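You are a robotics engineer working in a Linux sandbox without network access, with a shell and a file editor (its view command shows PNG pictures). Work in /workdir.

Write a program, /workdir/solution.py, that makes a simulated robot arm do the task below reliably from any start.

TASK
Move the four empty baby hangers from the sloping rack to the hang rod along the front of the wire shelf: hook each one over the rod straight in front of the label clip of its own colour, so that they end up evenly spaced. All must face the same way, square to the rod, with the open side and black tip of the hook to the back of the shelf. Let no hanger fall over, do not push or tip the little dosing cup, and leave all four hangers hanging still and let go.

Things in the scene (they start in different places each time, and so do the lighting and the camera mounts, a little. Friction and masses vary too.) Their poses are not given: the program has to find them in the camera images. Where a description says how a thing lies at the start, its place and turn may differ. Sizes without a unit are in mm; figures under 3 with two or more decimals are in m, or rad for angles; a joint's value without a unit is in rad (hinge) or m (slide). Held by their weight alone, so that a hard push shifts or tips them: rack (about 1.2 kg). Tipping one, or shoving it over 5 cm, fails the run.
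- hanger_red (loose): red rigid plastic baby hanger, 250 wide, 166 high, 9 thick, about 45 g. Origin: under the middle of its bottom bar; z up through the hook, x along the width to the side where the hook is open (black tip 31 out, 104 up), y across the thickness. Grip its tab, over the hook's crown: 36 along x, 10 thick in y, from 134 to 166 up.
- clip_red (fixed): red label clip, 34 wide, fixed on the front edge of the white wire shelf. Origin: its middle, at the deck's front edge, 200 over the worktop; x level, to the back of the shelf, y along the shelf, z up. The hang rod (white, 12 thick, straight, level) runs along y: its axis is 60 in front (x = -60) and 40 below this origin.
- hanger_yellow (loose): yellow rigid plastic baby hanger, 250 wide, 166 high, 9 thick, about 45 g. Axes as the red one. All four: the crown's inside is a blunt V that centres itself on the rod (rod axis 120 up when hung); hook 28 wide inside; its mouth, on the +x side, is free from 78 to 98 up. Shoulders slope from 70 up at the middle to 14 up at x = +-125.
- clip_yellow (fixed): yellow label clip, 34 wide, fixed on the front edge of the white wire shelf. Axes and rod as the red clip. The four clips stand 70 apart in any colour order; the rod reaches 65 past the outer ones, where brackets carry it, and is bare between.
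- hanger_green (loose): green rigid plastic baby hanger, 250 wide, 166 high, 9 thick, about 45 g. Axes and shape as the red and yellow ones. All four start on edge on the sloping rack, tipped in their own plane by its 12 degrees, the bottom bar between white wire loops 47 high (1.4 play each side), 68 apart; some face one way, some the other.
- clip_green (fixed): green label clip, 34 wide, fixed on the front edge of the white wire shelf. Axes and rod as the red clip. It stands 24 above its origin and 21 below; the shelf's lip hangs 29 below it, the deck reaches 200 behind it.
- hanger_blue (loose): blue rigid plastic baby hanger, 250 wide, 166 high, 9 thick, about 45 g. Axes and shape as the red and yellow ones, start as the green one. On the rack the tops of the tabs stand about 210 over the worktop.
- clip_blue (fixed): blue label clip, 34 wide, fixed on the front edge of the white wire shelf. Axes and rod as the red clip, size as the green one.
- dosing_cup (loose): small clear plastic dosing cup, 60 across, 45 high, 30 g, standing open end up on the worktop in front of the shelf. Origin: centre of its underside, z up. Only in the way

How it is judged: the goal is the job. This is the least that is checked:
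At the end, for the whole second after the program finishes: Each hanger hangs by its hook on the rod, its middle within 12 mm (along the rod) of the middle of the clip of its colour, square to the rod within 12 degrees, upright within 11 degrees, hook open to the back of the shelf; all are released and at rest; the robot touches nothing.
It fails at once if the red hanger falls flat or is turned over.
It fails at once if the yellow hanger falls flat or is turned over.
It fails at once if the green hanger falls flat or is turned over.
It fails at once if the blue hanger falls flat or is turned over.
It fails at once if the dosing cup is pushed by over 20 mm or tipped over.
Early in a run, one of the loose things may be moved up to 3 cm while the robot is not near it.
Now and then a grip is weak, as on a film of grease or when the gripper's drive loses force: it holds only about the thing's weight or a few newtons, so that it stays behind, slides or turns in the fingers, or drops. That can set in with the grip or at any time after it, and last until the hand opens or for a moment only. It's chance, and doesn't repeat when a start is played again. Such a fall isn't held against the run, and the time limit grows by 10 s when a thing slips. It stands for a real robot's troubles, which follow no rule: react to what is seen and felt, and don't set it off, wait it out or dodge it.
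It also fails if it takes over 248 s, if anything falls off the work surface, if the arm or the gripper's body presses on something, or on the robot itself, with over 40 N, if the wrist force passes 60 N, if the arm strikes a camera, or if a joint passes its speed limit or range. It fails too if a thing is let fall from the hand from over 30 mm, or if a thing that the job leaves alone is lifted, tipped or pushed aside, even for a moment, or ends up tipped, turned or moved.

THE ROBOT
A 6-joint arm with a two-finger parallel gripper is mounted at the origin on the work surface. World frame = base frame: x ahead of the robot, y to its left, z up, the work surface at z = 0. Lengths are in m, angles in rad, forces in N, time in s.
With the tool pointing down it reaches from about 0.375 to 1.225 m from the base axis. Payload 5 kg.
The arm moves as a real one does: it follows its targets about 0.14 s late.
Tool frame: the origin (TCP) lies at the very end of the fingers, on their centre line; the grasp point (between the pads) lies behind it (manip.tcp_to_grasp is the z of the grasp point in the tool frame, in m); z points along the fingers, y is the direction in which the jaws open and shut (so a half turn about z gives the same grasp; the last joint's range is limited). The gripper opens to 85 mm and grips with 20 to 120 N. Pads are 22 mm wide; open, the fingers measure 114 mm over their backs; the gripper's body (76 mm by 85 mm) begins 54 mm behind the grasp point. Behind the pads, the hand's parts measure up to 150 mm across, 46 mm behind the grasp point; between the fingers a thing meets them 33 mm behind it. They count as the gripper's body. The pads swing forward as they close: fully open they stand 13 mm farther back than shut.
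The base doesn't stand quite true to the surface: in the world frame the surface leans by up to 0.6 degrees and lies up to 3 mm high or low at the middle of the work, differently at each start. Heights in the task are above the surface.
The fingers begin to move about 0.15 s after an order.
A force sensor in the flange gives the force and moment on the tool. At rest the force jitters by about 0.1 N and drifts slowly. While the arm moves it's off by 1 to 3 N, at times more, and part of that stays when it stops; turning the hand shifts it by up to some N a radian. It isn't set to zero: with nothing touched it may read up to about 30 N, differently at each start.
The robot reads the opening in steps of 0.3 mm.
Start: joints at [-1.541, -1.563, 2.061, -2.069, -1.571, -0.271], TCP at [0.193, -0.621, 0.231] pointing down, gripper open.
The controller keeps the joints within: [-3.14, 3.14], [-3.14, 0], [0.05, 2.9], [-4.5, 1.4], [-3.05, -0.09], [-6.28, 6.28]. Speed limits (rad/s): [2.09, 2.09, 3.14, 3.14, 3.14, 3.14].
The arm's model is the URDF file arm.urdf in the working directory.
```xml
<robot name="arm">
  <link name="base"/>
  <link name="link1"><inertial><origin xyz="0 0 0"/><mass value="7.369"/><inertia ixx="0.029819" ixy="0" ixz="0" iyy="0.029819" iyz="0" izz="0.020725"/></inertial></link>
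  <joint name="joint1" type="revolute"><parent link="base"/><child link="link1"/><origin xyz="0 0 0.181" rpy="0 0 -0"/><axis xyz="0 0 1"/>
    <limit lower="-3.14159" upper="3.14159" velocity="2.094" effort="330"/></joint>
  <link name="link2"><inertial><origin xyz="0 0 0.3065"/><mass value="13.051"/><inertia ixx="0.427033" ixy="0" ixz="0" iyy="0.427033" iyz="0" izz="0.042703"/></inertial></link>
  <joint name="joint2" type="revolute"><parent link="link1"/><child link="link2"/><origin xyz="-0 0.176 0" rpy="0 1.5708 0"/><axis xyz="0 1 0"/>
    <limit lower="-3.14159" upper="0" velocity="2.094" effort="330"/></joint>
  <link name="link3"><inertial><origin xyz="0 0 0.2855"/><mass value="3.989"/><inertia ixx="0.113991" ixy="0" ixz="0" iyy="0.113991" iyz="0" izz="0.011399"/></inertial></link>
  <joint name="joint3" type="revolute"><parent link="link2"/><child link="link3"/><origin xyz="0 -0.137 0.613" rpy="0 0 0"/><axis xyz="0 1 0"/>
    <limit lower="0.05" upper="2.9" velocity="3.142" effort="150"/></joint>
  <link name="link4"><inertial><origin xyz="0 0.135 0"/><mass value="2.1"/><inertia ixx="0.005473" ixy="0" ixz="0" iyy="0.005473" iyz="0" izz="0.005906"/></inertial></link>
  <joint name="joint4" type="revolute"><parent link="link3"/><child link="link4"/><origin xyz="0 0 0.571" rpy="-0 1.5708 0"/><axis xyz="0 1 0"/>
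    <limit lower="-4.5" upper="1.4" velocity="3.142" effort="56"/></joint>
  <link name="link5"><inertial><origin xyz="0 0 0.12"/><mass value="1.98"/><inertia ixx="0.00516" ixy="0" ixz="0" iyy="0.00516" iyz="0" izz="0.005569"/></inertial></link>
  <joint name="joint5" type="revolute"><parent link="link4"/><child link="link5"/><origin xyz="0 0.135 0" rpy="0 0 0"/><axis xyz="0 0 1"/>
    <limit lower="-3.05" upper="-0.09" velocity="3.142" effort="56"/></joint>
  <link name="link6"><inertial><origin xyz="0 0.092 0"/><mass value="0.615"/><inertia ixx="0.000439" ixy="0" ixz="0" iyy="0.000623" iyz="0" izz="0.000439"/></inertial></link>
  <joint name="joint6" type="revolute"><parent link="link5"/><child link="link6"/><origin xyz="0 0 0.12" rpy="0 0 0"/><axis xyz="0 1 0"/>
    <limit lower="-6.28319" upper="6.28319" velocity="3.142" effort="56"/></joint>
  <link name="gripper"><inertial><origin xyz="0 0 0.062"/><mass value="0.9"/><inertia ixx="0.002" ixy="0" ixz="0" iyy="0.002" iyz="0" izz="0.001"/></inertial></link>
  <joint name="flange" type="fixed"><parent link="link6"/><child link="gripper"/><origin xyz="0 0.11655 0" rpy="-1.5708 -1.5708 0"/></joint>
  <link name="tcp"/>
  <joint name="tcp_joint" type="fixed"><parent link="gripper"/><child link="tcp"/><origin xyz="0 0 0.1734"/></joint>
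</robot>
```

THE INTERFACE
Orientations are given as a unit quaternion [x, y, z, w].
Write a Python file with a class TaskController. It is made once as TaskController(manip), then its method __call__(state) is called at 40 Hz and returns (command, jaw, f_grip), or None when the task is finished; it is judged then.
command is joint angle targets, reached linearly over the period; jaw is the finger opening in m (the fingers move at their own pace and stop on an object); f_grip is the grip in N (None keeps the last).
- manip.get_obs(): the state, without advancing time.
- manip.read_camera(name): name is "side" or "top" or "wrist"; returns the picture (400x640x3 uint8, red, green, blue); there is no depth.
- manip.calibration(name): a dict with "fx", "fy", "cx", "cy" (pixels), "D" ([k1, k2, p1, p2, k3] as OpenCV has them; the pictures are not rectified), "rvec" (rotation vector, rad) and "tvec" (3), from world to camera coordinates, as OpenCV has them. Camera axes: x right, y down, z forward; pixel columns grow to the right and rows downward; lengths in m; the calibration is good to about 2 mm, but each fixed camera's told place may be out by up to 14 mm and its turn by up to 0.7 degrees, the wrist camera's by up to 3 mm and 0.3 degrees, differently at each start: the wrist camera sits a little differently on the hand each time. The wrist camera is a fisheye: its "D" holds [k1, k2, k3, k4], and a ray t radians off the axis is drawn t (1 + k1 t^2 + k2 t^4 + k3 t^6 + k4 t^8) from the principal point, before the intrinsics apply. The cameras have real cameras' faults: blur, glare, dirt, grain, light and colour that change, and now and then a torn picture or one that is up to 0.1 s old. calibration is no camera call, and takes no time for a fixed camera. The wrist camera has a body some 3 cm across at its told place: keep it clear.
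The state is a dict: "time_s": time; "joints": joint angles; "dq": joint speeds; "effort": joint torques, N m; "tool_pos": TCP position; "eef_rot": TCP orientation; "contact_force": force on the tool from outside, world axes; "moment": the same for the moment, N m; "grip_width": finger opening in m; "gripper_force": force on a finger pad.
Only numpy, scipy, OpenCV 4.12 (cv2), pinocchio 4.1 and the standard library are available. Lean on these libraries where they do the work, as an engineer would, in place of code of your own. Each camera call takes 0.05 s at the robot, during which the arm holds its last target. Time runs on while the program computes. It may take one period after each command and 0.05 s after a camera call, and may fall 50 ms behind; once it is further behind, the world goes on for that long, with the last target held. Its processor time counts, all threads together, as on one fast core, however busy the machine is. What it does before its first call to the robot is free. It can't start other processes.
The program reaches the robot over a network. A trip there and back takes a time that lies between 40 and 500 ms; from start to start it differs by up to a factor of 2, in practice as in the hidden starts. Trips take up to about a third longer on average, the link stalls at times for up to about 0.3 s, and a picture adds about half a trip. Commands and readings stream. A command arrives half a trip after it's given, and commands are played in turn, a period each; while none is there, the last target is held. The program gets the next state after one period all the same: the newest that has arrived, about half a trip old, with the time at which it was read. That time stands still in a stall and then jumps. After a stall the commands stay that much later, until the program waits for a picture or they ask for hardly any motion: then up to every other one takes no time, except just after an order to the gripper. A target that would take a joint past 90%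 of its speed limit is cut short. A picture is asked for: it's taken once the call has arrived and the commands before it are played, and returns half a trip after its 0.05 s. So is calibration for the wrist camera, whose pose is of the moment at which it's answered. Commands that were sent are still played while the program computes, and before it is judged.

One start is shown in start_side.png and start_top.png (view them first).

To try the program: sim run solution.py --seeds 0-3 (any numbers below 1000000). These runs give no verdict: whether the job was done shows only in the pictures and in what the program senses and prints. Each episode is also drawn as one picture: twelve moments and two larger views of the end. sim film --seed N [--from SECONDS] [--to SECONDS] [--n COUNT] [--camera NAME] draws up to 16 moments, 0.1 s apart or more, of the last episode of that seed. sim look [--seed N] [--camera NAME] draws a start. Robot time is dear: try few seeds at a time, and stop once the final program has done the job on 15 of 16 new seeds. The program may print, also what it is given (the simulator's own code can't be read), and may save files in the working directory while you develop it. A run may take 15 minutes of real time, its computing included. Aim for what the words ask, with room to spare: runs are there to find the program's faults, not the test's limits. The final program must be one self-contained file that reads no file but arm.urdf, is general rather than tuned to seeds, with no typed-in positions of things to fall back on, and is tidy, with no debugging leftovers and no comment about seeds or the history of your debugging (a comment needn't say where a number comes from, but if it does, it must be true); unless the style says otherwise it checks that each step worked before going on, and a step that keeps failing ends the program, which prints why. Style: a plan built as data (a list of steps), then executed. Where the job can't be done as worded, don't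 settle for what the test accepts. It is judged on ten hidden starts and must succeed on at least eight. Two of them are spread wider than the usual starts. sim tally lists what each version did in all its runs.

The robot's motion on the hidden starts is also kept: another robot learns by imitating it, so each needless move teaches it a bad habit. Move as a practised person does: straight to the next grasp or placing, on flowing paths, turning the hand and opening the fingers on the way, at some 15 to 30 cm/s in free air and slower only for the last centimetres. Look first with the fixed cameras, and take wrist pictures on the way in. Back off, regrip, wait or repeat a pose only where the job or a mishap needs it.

View /workdir/start_side.png

View /workdir/start_top.png

```bash
cd /workdir; ls -la; sim --help; cat arm.urdf | head -5; nproc; python3 -c "import cv2,scipy,pinocchio;print(cv2.__version__,scipy.__version__)"; python3 -c "import matplotlib"
```

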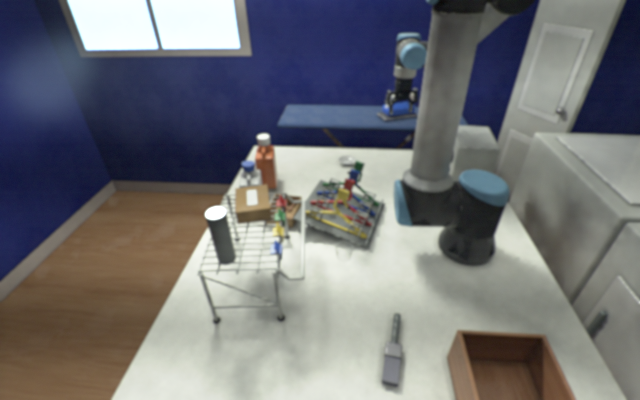

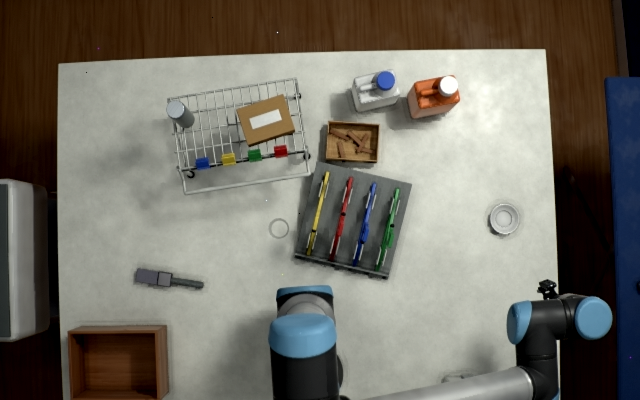

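```text
total 596
drwxr-xr-x  3 agent agent   4096 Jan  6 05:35 .
drwxr-xr-x 23 root  root    4096 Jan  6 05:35 ..
-rw-r--r--  1 agent agent   2861 Jan  1  1970 arm.urdf
drwxr-xr-x  2 agent agent   4096 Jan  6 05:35 pics
-rw-r--r--  1 agent agent 287066 Jan  1  1970 start_side.png
-rw-r--r--  1 agent agent 299613 Jan  1  1970 start_top.png
usage: sim [-h] {run,look,film,tally} ...

positional arguments:
  {run,look,film,tally}

options:
  -h, --help            show this help message and exit
<robot name="arm">
  <link name="base"/>
  <link name="link1"><inertial><origin xyz="0 0 0"/><mass value="7.369"/><inertia ixx="0.029819" ixy="0" ixz="0" iyy="0.029819" iyz="0" izz="0.020725"/></inertial></link>
  <joint name="joint1" type="revolute"><parent link="base"/><child link="link1"/><origin xyz="0 0 0.181" rpy="0 0 -0"/><axis xyz="0 0 1"/>
    <limit lower="-3.14159" upper="3.14159" velocity="2.094" effort="330"/></joint>
4
4.12.0 1.16.1
Traceback (most recent call last):
  File "<string>", line 1, in <module>
    import matplotlib
ModuleNotFoundError: No module named 'matplotlib'
```

```bash
cd /workdir; for c in run look film tally; do sim $c --help; done; ls pics; for s in 0 1 2 3; do sim look --seed $s; done; sim look --seed 0 --camera wrist
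```

```text
usage: sim run [-h] [--seeds SEEDS] [--film] program

positional arguments:
  program

options:
  -h, --help     show this help message and exit
  --seeds SEEDS
  --film
usage: sim look [-h] [--seed SEED] [--camera CAMERA]

options:
  -h, --help       show this help message and exit
  --seed SEED
  --camera CAMERA
usage: sim film [-h] [--seed SEED] [--from START] [--to STOP] [--n N]
                [--camera CAMERA]

options:
  -h, --help       show this help message and exit
  --seed SEED
  --from START
  --to STOP
  --n N
  --camera CAMERA
usage: sim tally [-h] [program]

positional arguments:
  program

options:
  -h, --help  show this help message and exit
picture: /workdir/pics/look_1.png
picture: /workdir/pics/look_2.png
picture: /workdir/pics/look_3.png
picture: /workdir/pics/look_4.png
picture: /workdir/pics/look_5.png
```

View /workdir/pics/look_1.png

View /workdir/pics/look_2.png

View /workdir/pics/look_3.png

View /workdir/pics/look_4.png

View /workdir/pics/look_5.png

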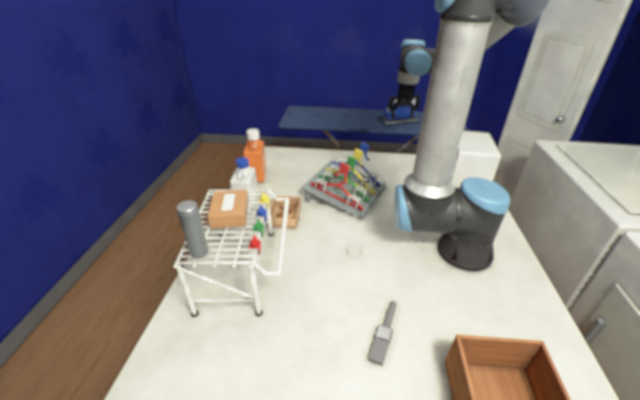

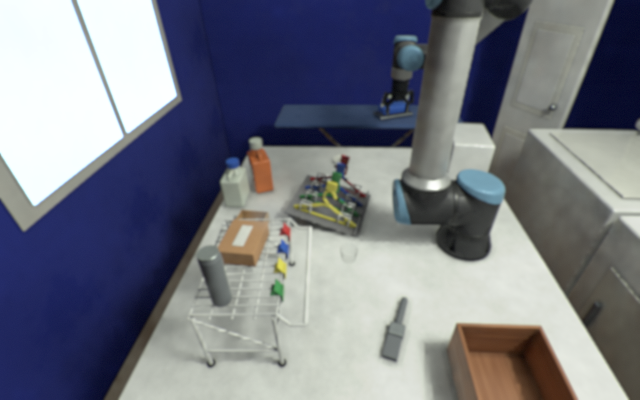

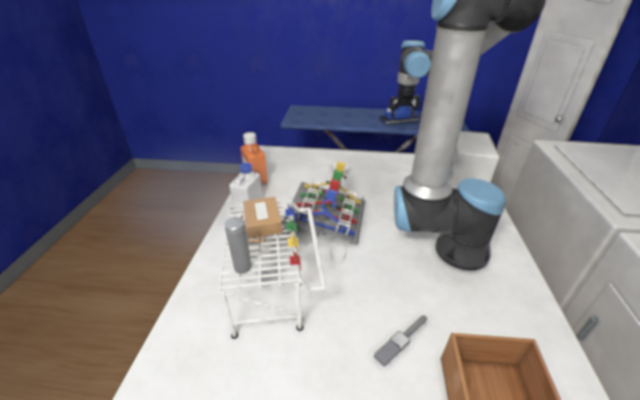

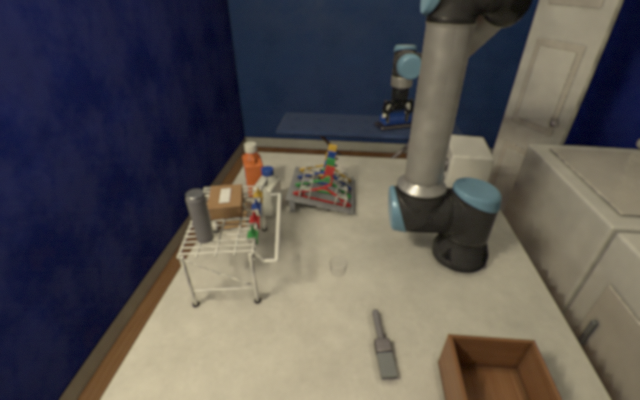

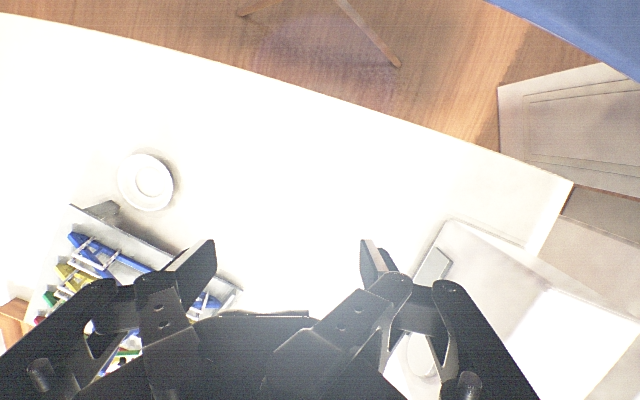

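```bash
cd /workdir; mkdir -p data; cat > probe.py <<'E'
import numpy as np, pickle, time, os
class TaskController:
    def __init__(s, m):
        s.m=m
    def __call__(s, st):
        m=s.m
        d={'st':st}
        print(st, m.tcp_to_grasp, [a for a in dir(m) if not a.startswith('_')])
        for n in ('top','side','wrist'):
            t=m.get_obs()['time_s']
            d[n]=m.read_camera(n); d[n+'_cal']=m.calibration(n)
            print(n,t,m.get_obs()['time_s'],d[n+'_cal'])
        k=len(os.listdir('/workdir/data'))
        pickle.dump(d,open('/workdir/data/p_%d.pkl'%time.time_ns(),'wb'))
        return None
E
sim run probe.py --seeds 0-7; ls data
```

```text
seed 0: ran (2.68 s)
  peaks (forces smoothed over 0.04 s; joint_speed as a share of its limit): {'wrist_N': 0.03, 'joint_speed': 0.0}
  printed:
    {'time_s': 0.0, 'joints': array([-1.54102845, -1.56331574,  2.06125434, -2.06878906, -1.57080026,
           -0.27107421]), 'dq': array([ 6.74311750e-05,  1.24646518e-05, -1.84153597e-04, -9.61287830e-04,
            3.86799045e-04, -1.64281358e-04]), 'effort': array([-1.27011566e-01, -4.16334440e+01, -4.15522947e+01, -4.19068605e+00,
           -1.34313056e-02,  2.42347446e-02]), 'tool_pos': array([ 0.19256157, -0.62080788,  0.23132091]), 'eef_rot': array([ 8.05085266e-01, -5.93159096e-01,  1.51487106e-05,  2.25131394e-05]), 'contact_force': array([  6.6171302 ,  12.36823392, -20.69447135]), 'moment': array([ 0.42085223, -0.02753391,  0.11879088]), 'gripper_force': 0.0, 'grip_width': 0.08550500000000001} -0.0187 ['PlanningError', 'calibration', 'get_obs', 'read_camera', 'tcp_to_grasp']
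    top 0.0 0.2667 {'fx': 676.6, 'fy': 676.6, 'cx': 313.0, 'cy': 206.1, 'D': array([-0.1741,  0.    ,  0.    ,  0.    ,  0.    ]), 'rvec': array([ 2.16920263, -2.19810603,  0.0702098 ]), 'tvec': array([-0.02206189,  0.50871662,  1.94856811])}
    side 0.2667 0.625 {'fx': 333.7142857142857, 'fy': 333.7142857142857, 'cx': 323.5, 'cy': 205.7857142857143, 'D': array([-0.0309,  0.    ,  0.    ,  0.    ,  0.    ]), 'rvec': array([ 0.1472613 , -2.77732343,  1.40963263]), 'tvec': array([0.49072198, 0.15638629, 1.16574204])}
    wrist 0.625 1.275 {'fx': 237.05, 'fy': 237.6, 'cx': 319.5, 'cy': 199.5, 'D': array([0.3497, 0.0012, 0.    , 0.    ]), 'rvec': array([-0.45992837,  3.04108685,  0.40550565]), 'tvec': array([-0.01968476,  0.59358769,  0.54838292])}
seed 1: ran (2.72 s)
  peaks (forces smoothed over 0.04 s; joint_speed as a share of its limit): {'wrist_N': 0.03, 'joint_speed': 0.0}
  printed:
    {'time_s': 0.0, 'joints': array([-1.54099397, -1.56328406,  2.06120625, -2.0688234 , -1.57079049,
           -0.2709827 ]), 'dq': array([ 0.00039605,  0.00017914, -0.00049295, -0.00044253,  0.00122193,
            0.00082419]), 'effort': array([  0.43196438, -42.14937551, -41.38959111,  -4.16939612,
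             0.07005919,   0.05618985]), 'tool_pos': array([ 0.19258696, -0.62083975,  0.23133509]), 'eef_rot': array([ 8.05068354e-01, -5.93182048e-01,  3.46493276e-05,  3.94740067e-05]), 'contact_force': array([  1.74516889, -12.04046533,  -5.34308017]), 'moment': array([ 0.03405025, -0.00483855,  0.03197822]), 'gripper_force': 0.0, 'grip_width': 0.08550500000000001} -0.0187 ['PlanningError', 'calibration', 'get_obs', 'read_camera', 'tcp_to_grasp']
    top 0.0 0.275 {'fx': 676.6, 'fy': 676.6, 'cx': 313.0, 'cy': 206.1, 'D': array([-0.1741,  0.    ,  0.    ,  0.    ,  0.    ]), 'rvec': array([ 2.16102318, -2.2052071 ,  0.06539752]), 'tvec': array([0.01196744, 0.49477644, 1.96309523])}
    side 0.275 0.65 {'fx': 333.7142857142857, 'fy': 333.7142857142857, 'cx': 323.5, 'cy': 205.7857142857143, 'D': array([-0.0309,  0.    ,  0.    ,  0.    ,  0.    ]), 'rvec': array([ 0.08207984, -2.76943113,  1.40729824]), 'tvec': array([0.49328296, 0.13363722, 1.18902316])}
    wrist 0.65 1.2917 {'fx': 237.05, 'fy': 237.6, 'cx': 319.5, 'cy': 199.5, 'D': array([0.3497, 0.0012, 0.    , 0.    ]), 'rvec': array([-0.45992816,  3.04108685,  0.40550568]), 'tvec': array([-0.01968399,  0.59358752,  0.54838381])}
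seed 2: ran (2.48 s)
  peaks (forces smoothed over 0.04 s; joint_speed as a share of its limit): {'wrist_N': 0.04, 'joint_speed': 0.0}
  printed:
    {'time_s': 0.0, 'joints': array([-1.54094753, -1.56328288,  2.06122852, -2.06879239, -1.57082805,
           -0.27095505]), 'dq': array([-0.00031559, -0.00039287,  0.00063075,  0.0003318 ,  0.00055429,
           -0.00055671]), 'effort': array([-2.55871622e-01, -4.16682048e+01, -4.15832411e+01, -4.19426561e+00,
           -1.22445344e-02, -4.35373380e-02]), 'tool_pos': array([ 0.19260427, -0.62080967,  0.23131678]), 'eef_rot': array([ 8.05073929e-01, -5.93174484e-01,  3.07093942e-06,  2.96248796e-05]), 'contact_force': array([ -0.49787386,  -4.38306045, -17.82582585]), 'moment': array([ 0.08673538, -0.2711392 ,  0.06517456]), 'gripper_force': 0.0, 'grip_width': 0.08550500000000001} -0.0187 ['PlanningError', 'calibration', 'get_obs', 'read_camera', 'tcp_to_grasp']
    top 0.0 0.2333 {'fx': 676.6, 'fy': 676.6, 'cx': 313.0, 'cy': 206.1, 'D': array([-0.1741,  0.    ,  0.    ,  0.    ,  0.    ]), 'rvec': array([ 2.19867986, -2.16895263,  0.0947738 ]), 'tvec': array([-0.03349883,  0.51788529,  1.96931302])}
    side 0.2333 0.5667 {'fx': 333.7142857142857, 'fy': 333.7142857142857, 'cx': 323.5, 'cy': 205.7857142857143, 'D': array([-0.0309,  0.    ,  0.    ,  0.    ,  0.    ]), 'rvec': array([ 0.13862638, -2.76497789,  1.37743727]), 'tvec': array([0.51695353, 0.14863066, 1.19588006])}
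    wrist 0.5667 1.0917 {'fx': 237.05, 'fy': 237.6, 'cx': 319.5, 'cy': 199.5, 'D': array([0.3497, 0.0012, 0.    , 0.    ]), 'rvec': array([-0.45992826,  3.04108691,  0.40550556]), 'tvec': array([-0.019681  ,  0.5935864 ,  0.54838355])}
seed 3: ran (2.74 s)
  peaks (forces smoothed over 0.04 s; joint_speed as a share of its limit): {'wrist_N': 0.03, 'joint_speed': 0.0}
  printed:
    {'time_s': 0.0, 'joints': array([-1.54098108, -1.56328911,  2.06119392, -2.06879644, -1.57074404,
           -0.27100092]), 'dq': array([-2.27824994e-04,  4.75362091e-04,  8.40152949e-05,  8.57169761e-04,
            3.85092943e-04, -3.59803717e-04]), 'effort': array([-4.95810634e-01, -4.20755356e+01, -4.14988853e+01, -4.11753901e+00,
           -6.90856112e-05, -8.56008999e-03]), 'tool_pos': array([ 0.19260839, -0.62083573,  0.23134268]), 'eef_rot': array([ 8.05077580e-01, -5.93169527e-01,  4.99709418e-05,  2.13719931e-05]), 'contact_force': array([5.91372036, 0.1528393 , 0.89724043]), 'moment': array([-0.01049276, -0.07532075,  0.05270369]), 'gripper_force': 0.0, 'grip_width': 0.08550500000000001} -0.0187 ['PlanningError', 'calibration', 'get_obs', 'read_camera', 'tcp_to_grasp']
    top 0.0 0.2917 {'fx': 676.6, 'fy': 676.6, 'cx': 313.0, 'cy': 206.1, 'D': array([-0.1741,  0.    ,  0.    ,  0.    ,  0.    ]), 'rvec': array([ 2.21306825, -2.16131473,  0.06758095]), 'tvec': array([-0.02668098,  0.48264605,  1.97396631])}
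    side 0.2917 0.675 {'fx': 333.7142857142857, 'fy': 333.7142857142857, 'cx': 323.5, 'cy': 205.7857142857143, 'D': array([-0.0309,  0.    ,  0.    ,  0.    ,  0.    ]), 'rvec': array([ 0.11622859, -2.73115992,  1.45639026]), 'tvec': array([0.47888755, 0.1688209 , 1.18231529])}
    wrist 0.675 1.3167 {'fx': 237.05, 'fy': 237.6, 'cx': 319.5, 'cy': 199.5, 'D': array([0.3497, 0.0012, 0.    , 0.    ]), 'rvec': array([-0.45992784,  3.04108696,  0.40550552]), 'tvec': array([-0.01968347,  0.59358738,  0.54838351])}
seed 4: ran (3.32 s)
  peaks (forces smoothed over 0.04 s; joint_speed as a share of its limit): {'wrist_N': 0.03, 'joint_speed': 0.0}
  printed:
    {'time_s': 0.0, 'joints': array([-1.54098588, -1.5632826 ,  2.06121876, -2.06876872, -1.57078325,
           -0.27100322]), 'dq': array([-8.69722905e-05,  2.92263152e-04, -2.25441570e-04, -3.67392761e-04,
           -1.55835764e-04,  2.34539060e-04]), 'effort': array([ 3.50027472e-01, -4.23497497e+01, -4.14082215e+01, -4.15311526e+00,
           -5.00505235e-02, -3.30887858e-02]), 'tool_pos': array([ 0.1925934 , -0.62081531,  0.23131983]), 'eef_rot': array([ 8.05076840e-01, -5.93170533e-01,  1.63174746e-05,  1.02202371e-05]), 'contact_force': array([-14.91821601,  -1.40839573,  -4.42018429]), 'moment': array([-0.07308026,  0.41164328,  0.12581087]), 'gripper_force': 0.0, 'grip_width': 0.08550500000000001} -0.0187 ['PlanningError', 'calibration', 'get_obs', 'read_camera', 'tcp_to_grasp']
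    top 0.0 0.4083 {'fx': 676.6, 'fy': 676.6, 'cx': 313.0, 'cy': 206.1, 'D': array([-0.1741,  0.    ,  0.    ,  0.    ,  0.    ]), 'rvec': array([ 2.1876592 , -2.17364584,  0.06896918]), 'tvec': array([-0.00962321,  0.50097102,  1.96399508])}
    side 0.4083 0.9 {'fx': 333.7142857142857, 'fy': 333.7142857142857, 'cx': 323.5, 'cy': 205.7857142857143, 'D': array([-0.0309,  0.    ,  0.    ,  0.    ,  0.    ]), 'rvec': array([ 0.07653989, -2.80209847,  1.40246299]), 'tvec': array([0.47346657, 0.15332863, 1.18931598])}
    wrist 0.9 1.8417 {'fx': 237.05, 'fy': 237.6, 'cx': 319.5, 'cy': 199.5, 'D': array([0.3497, 0.0012, 0.    , 0.    ]), 'rvec': array([-0.45992794,  3.04108696,  0.40550572]), 'tvec': array([-0.01968461,  0.59358784,  0.54838408])}
seed 5: ran (2.78 s)
  peaks (forces smoothed over 0.04 s; joint_speed as a share of its limit): {'wrist_N': 0.05, 'joint_speed': 0.0}
  printed:
    {'time_s': 0.0, 'joints': array([-1.54097829, -1.56331919,  2.06120976, -2.06884894, -1.57077663,
           -0.27104672]), 'dq': array([ 1.51269105e-04,  8.67848667e-04, -3.56416439e-04, -6.39326335e-04,
            3.13205799e-05, -2.29476225e-04]), 'effort': array([-2.39747742e-01, -4.16958482e+01, -4.16958170e+01, -4.14618952e+00,
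           -7.85574136e-02,  2.81904336e-02]), 'tool_pos': array([ 0.19260082, -0.62084027,  0.23135798]), 'eef_rot': array([ 8.05091991e-01, -5.93149963e-01,  5.77363095e-05,  5.76950937e-05]), 'contact_force': array([  2.68470444, -14.49455713,  -2.88675825]), 'moment': array([-0.99026555, -0.09492237, -0.45129148]), 'gripper_force': 0.0, 'grip_width': 0.08550500000000001} -0.0187 ['PlanningError', 'calibration', 'get_obs', 'read_camera', 'tcp_to_grasp']
    top 0.0 0.4583 {'fx': 676.6, 'fy': 676.6, 'cx': 313.0, 'cy': 206.1, 'D': array([-0.1741,  0.    ,  0.    ,  0.    ,  0.    ]), 'rvec': array([ 2.16424213, -2.21132846,  0.07742376]), 'tvec': array([-0.01676758,  0.49343143,  1.95103702])}
    side 0.4583 0.8083 {'fx': 333.7142857142857, 'fy': 333.7142857142857, 'cx': 323.5, 'cy': 205.7857142857143, 'D': array([-0.0309,  0.    ,  0.    ,  0.    ,  0.    ]), 'rvec': array([ 0.08764511, -2.7486908 ,  1.39877912]), 'tvec': array([0.49133681, 0.15230356, 1.18066311])}
    wrist 0.8083 1.375 {'fx': 237.05, 'fy': 237.6, 'cx': 319.5, 'cy': 199.5, 'D': array([0.3497, 0.0012, 0.    , 0.    ]), 'rvec': array([-0.45992809,  3.04108689,  0.40550552]), 'tvec': array([-0.01968145,  0.59358647,  0.54838302])}
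seed 6: ran (2.68 s)
  peaks (forces smoothed over 0.04 s; joint_speed as a share of its limit): {'wrist_N': 0.03, 'joint_speed': 0.0}
  printed:
    {'time_s': 0.0, 'joints': array([-1.5410316 , -1.56332487,  2.06120848, -2.06881108, -1.57083953,
           -0.27096114]), 'dq': array([-1.74264053e-04,  7.79453818e-04,  1.24418400e-06, -6.66303076e-04,
            3.44866348e-04,  8.91422486e-05]), 'effort': array([ 2.62289595e-01, -4.20888619e+01, -4.14764288e+01, -4.10364719e+00,
            6.41865338e-02,  2.69772691e-02]), 'tool_pos': array([ 0.19254918, -0.62084054,  0.23135779]), 'eef_rot': array([ 8.05050796e-01, -5.93205876e-01,  2.34522818e-05,  6.49377678e-05]), 'contact_force': array([-6.31172919, 16.57007723,  1.81562353]), 'moment': array([ 0.51297602,  0.24118726, -0.46371064]), 'gripper_force': 0.0, 'grip_width': 0.08550500000000001} -0.0187 ['PlanningError', 'calibration', 'get_obs', 'read_camera', 'tcp_to_grasp']
    top 0.0 0.2583 {'fx': 676.6, 'fy': 676.6, 'cx': 313.0, 'cy': 206.1, 'D': array([-0.1741,  0.    ,  0.    ,  0.    ,  0.    ]), 'rvec': array([ 2.2130577 , -2.17779223,  0.06758457]), 'tvec': array([-0.0492579 ,  0.50694953,  1.96659519])}
    side 0.2583 0.5917 {'fx': 333.7142857142857, 'fy': 333.7142857142857, 'cx': 323.5, 'cy': 205.7857142857143, 'D': array([-0.0309,  0.    ,  0.    ,  0.    ,  0.    ]), 'rvec': array([ 0.11612829, -2.77269582,  1.44122036]), 'tvec': array([0.47504834, 0.17944348, 1.18950689])}
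    wrist 0.5917 1.2833 {'fx': 237.05, 'fy': 237.6, 'cx': 319.5, 'cy': 199.5, 'D': array([0.3497, 0.0012, 0.    , 0.    ]), 'rvec': array([-0.45992779,  3.0410869 ,  0.40550546]), 'tvec': array([-0.0196839 ,  0.59358764,  0.54838386])}
seed 7: ran (2.48 s)
  peaks (forces smoothed over 0.04 s; joint_speed as a share of its limit): {'wrist_N': 0.06, 'joint_speed': 0.0}
  printed:
    {'time_s': 0.0, 'joints': array([-1.54101901, -1.56328142,  2.06120113, -2.06886222, -1.57078298,
           -0.27103558]), 'dq': array([-2.32356662e-04,  7.37123348e-05,  2.52216773e-04,  1.14505654e-04,
            9.14544590e-04, -4.64926168e-04]), 'effort': array([ -0.42870542, -41.57237414, -41.65959545,  -4.05842126,
            -0.06453588,  -0.08383959]), 'tool_pos': array([ 0.19257402, -0.62085876,  0.23134128]), 'eef_rot': array([ 8.05076610e-01, -5.93170842e-01,  5.03423093e-05,  5.34101415e-05]), 'contact_force': array([  3.50433988, -11.61659179,   1.24470327]), 'moment': array([-0.26988617, -0.09646856, -0.10988504]), 'gripper_force': 0.0, 'grip_width': 0.08550500000000001} -0.0187 ['PlanningError', 'calibration', 'get_obs', 'read_camera', 'tcp_to_grasp']
    top 0.0 0.225 {'fx': 676.6, 'fy': 676.6, 'cx': 313.0, 'cy': 206.1, 'D': array([-0.1741,  0.    ,  0.    ,  0.    ,  0.    ]), 'rvec': array([ 2.20195182, -2.13079128,  0.0805413 ]), 'tvec': array([-0.02353816,  0.50759341,  1.94002878])}
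    side 0.225 0.5667 {'fx': 333.7142857142857, 'fy': 333.7142857142857, 'cx': 323.5, 'cy': 205.7857142857143, 'D': array([-0.0309,  0.    ,  0.    ,  0.    ,  0.    ]), 'rvec': array([ 0.08077546, -2.7722451 ,  1.3512217 ]), 'tvec': array([0.48707975, 0.1156071 , 1.17991307])}
    wrist 0.5667 1.0833 {'fx': 237.05, 'fy': 237.6, 'cx': 319.5, 'cy': 199.5, 'D': array([0.3497, 0.0012, 0.    , 0.    ]), 'rvec': array([-0.45992844,  3.04108681,  0.40550541]), 'tvec': array([-0.01968439,  0.59358802,  0.54838546])}
8 run
p_1799213747928900283.pkl
p_1799213748198513206.pkl
p_1799213748793487331.pkl
p_1799213748995057156.pkl
p_1799213753878967339.pkl
p_1799213754417373674.pkl
p_1799213754949071704.pkl
p_1799213755699167651.pkl
```

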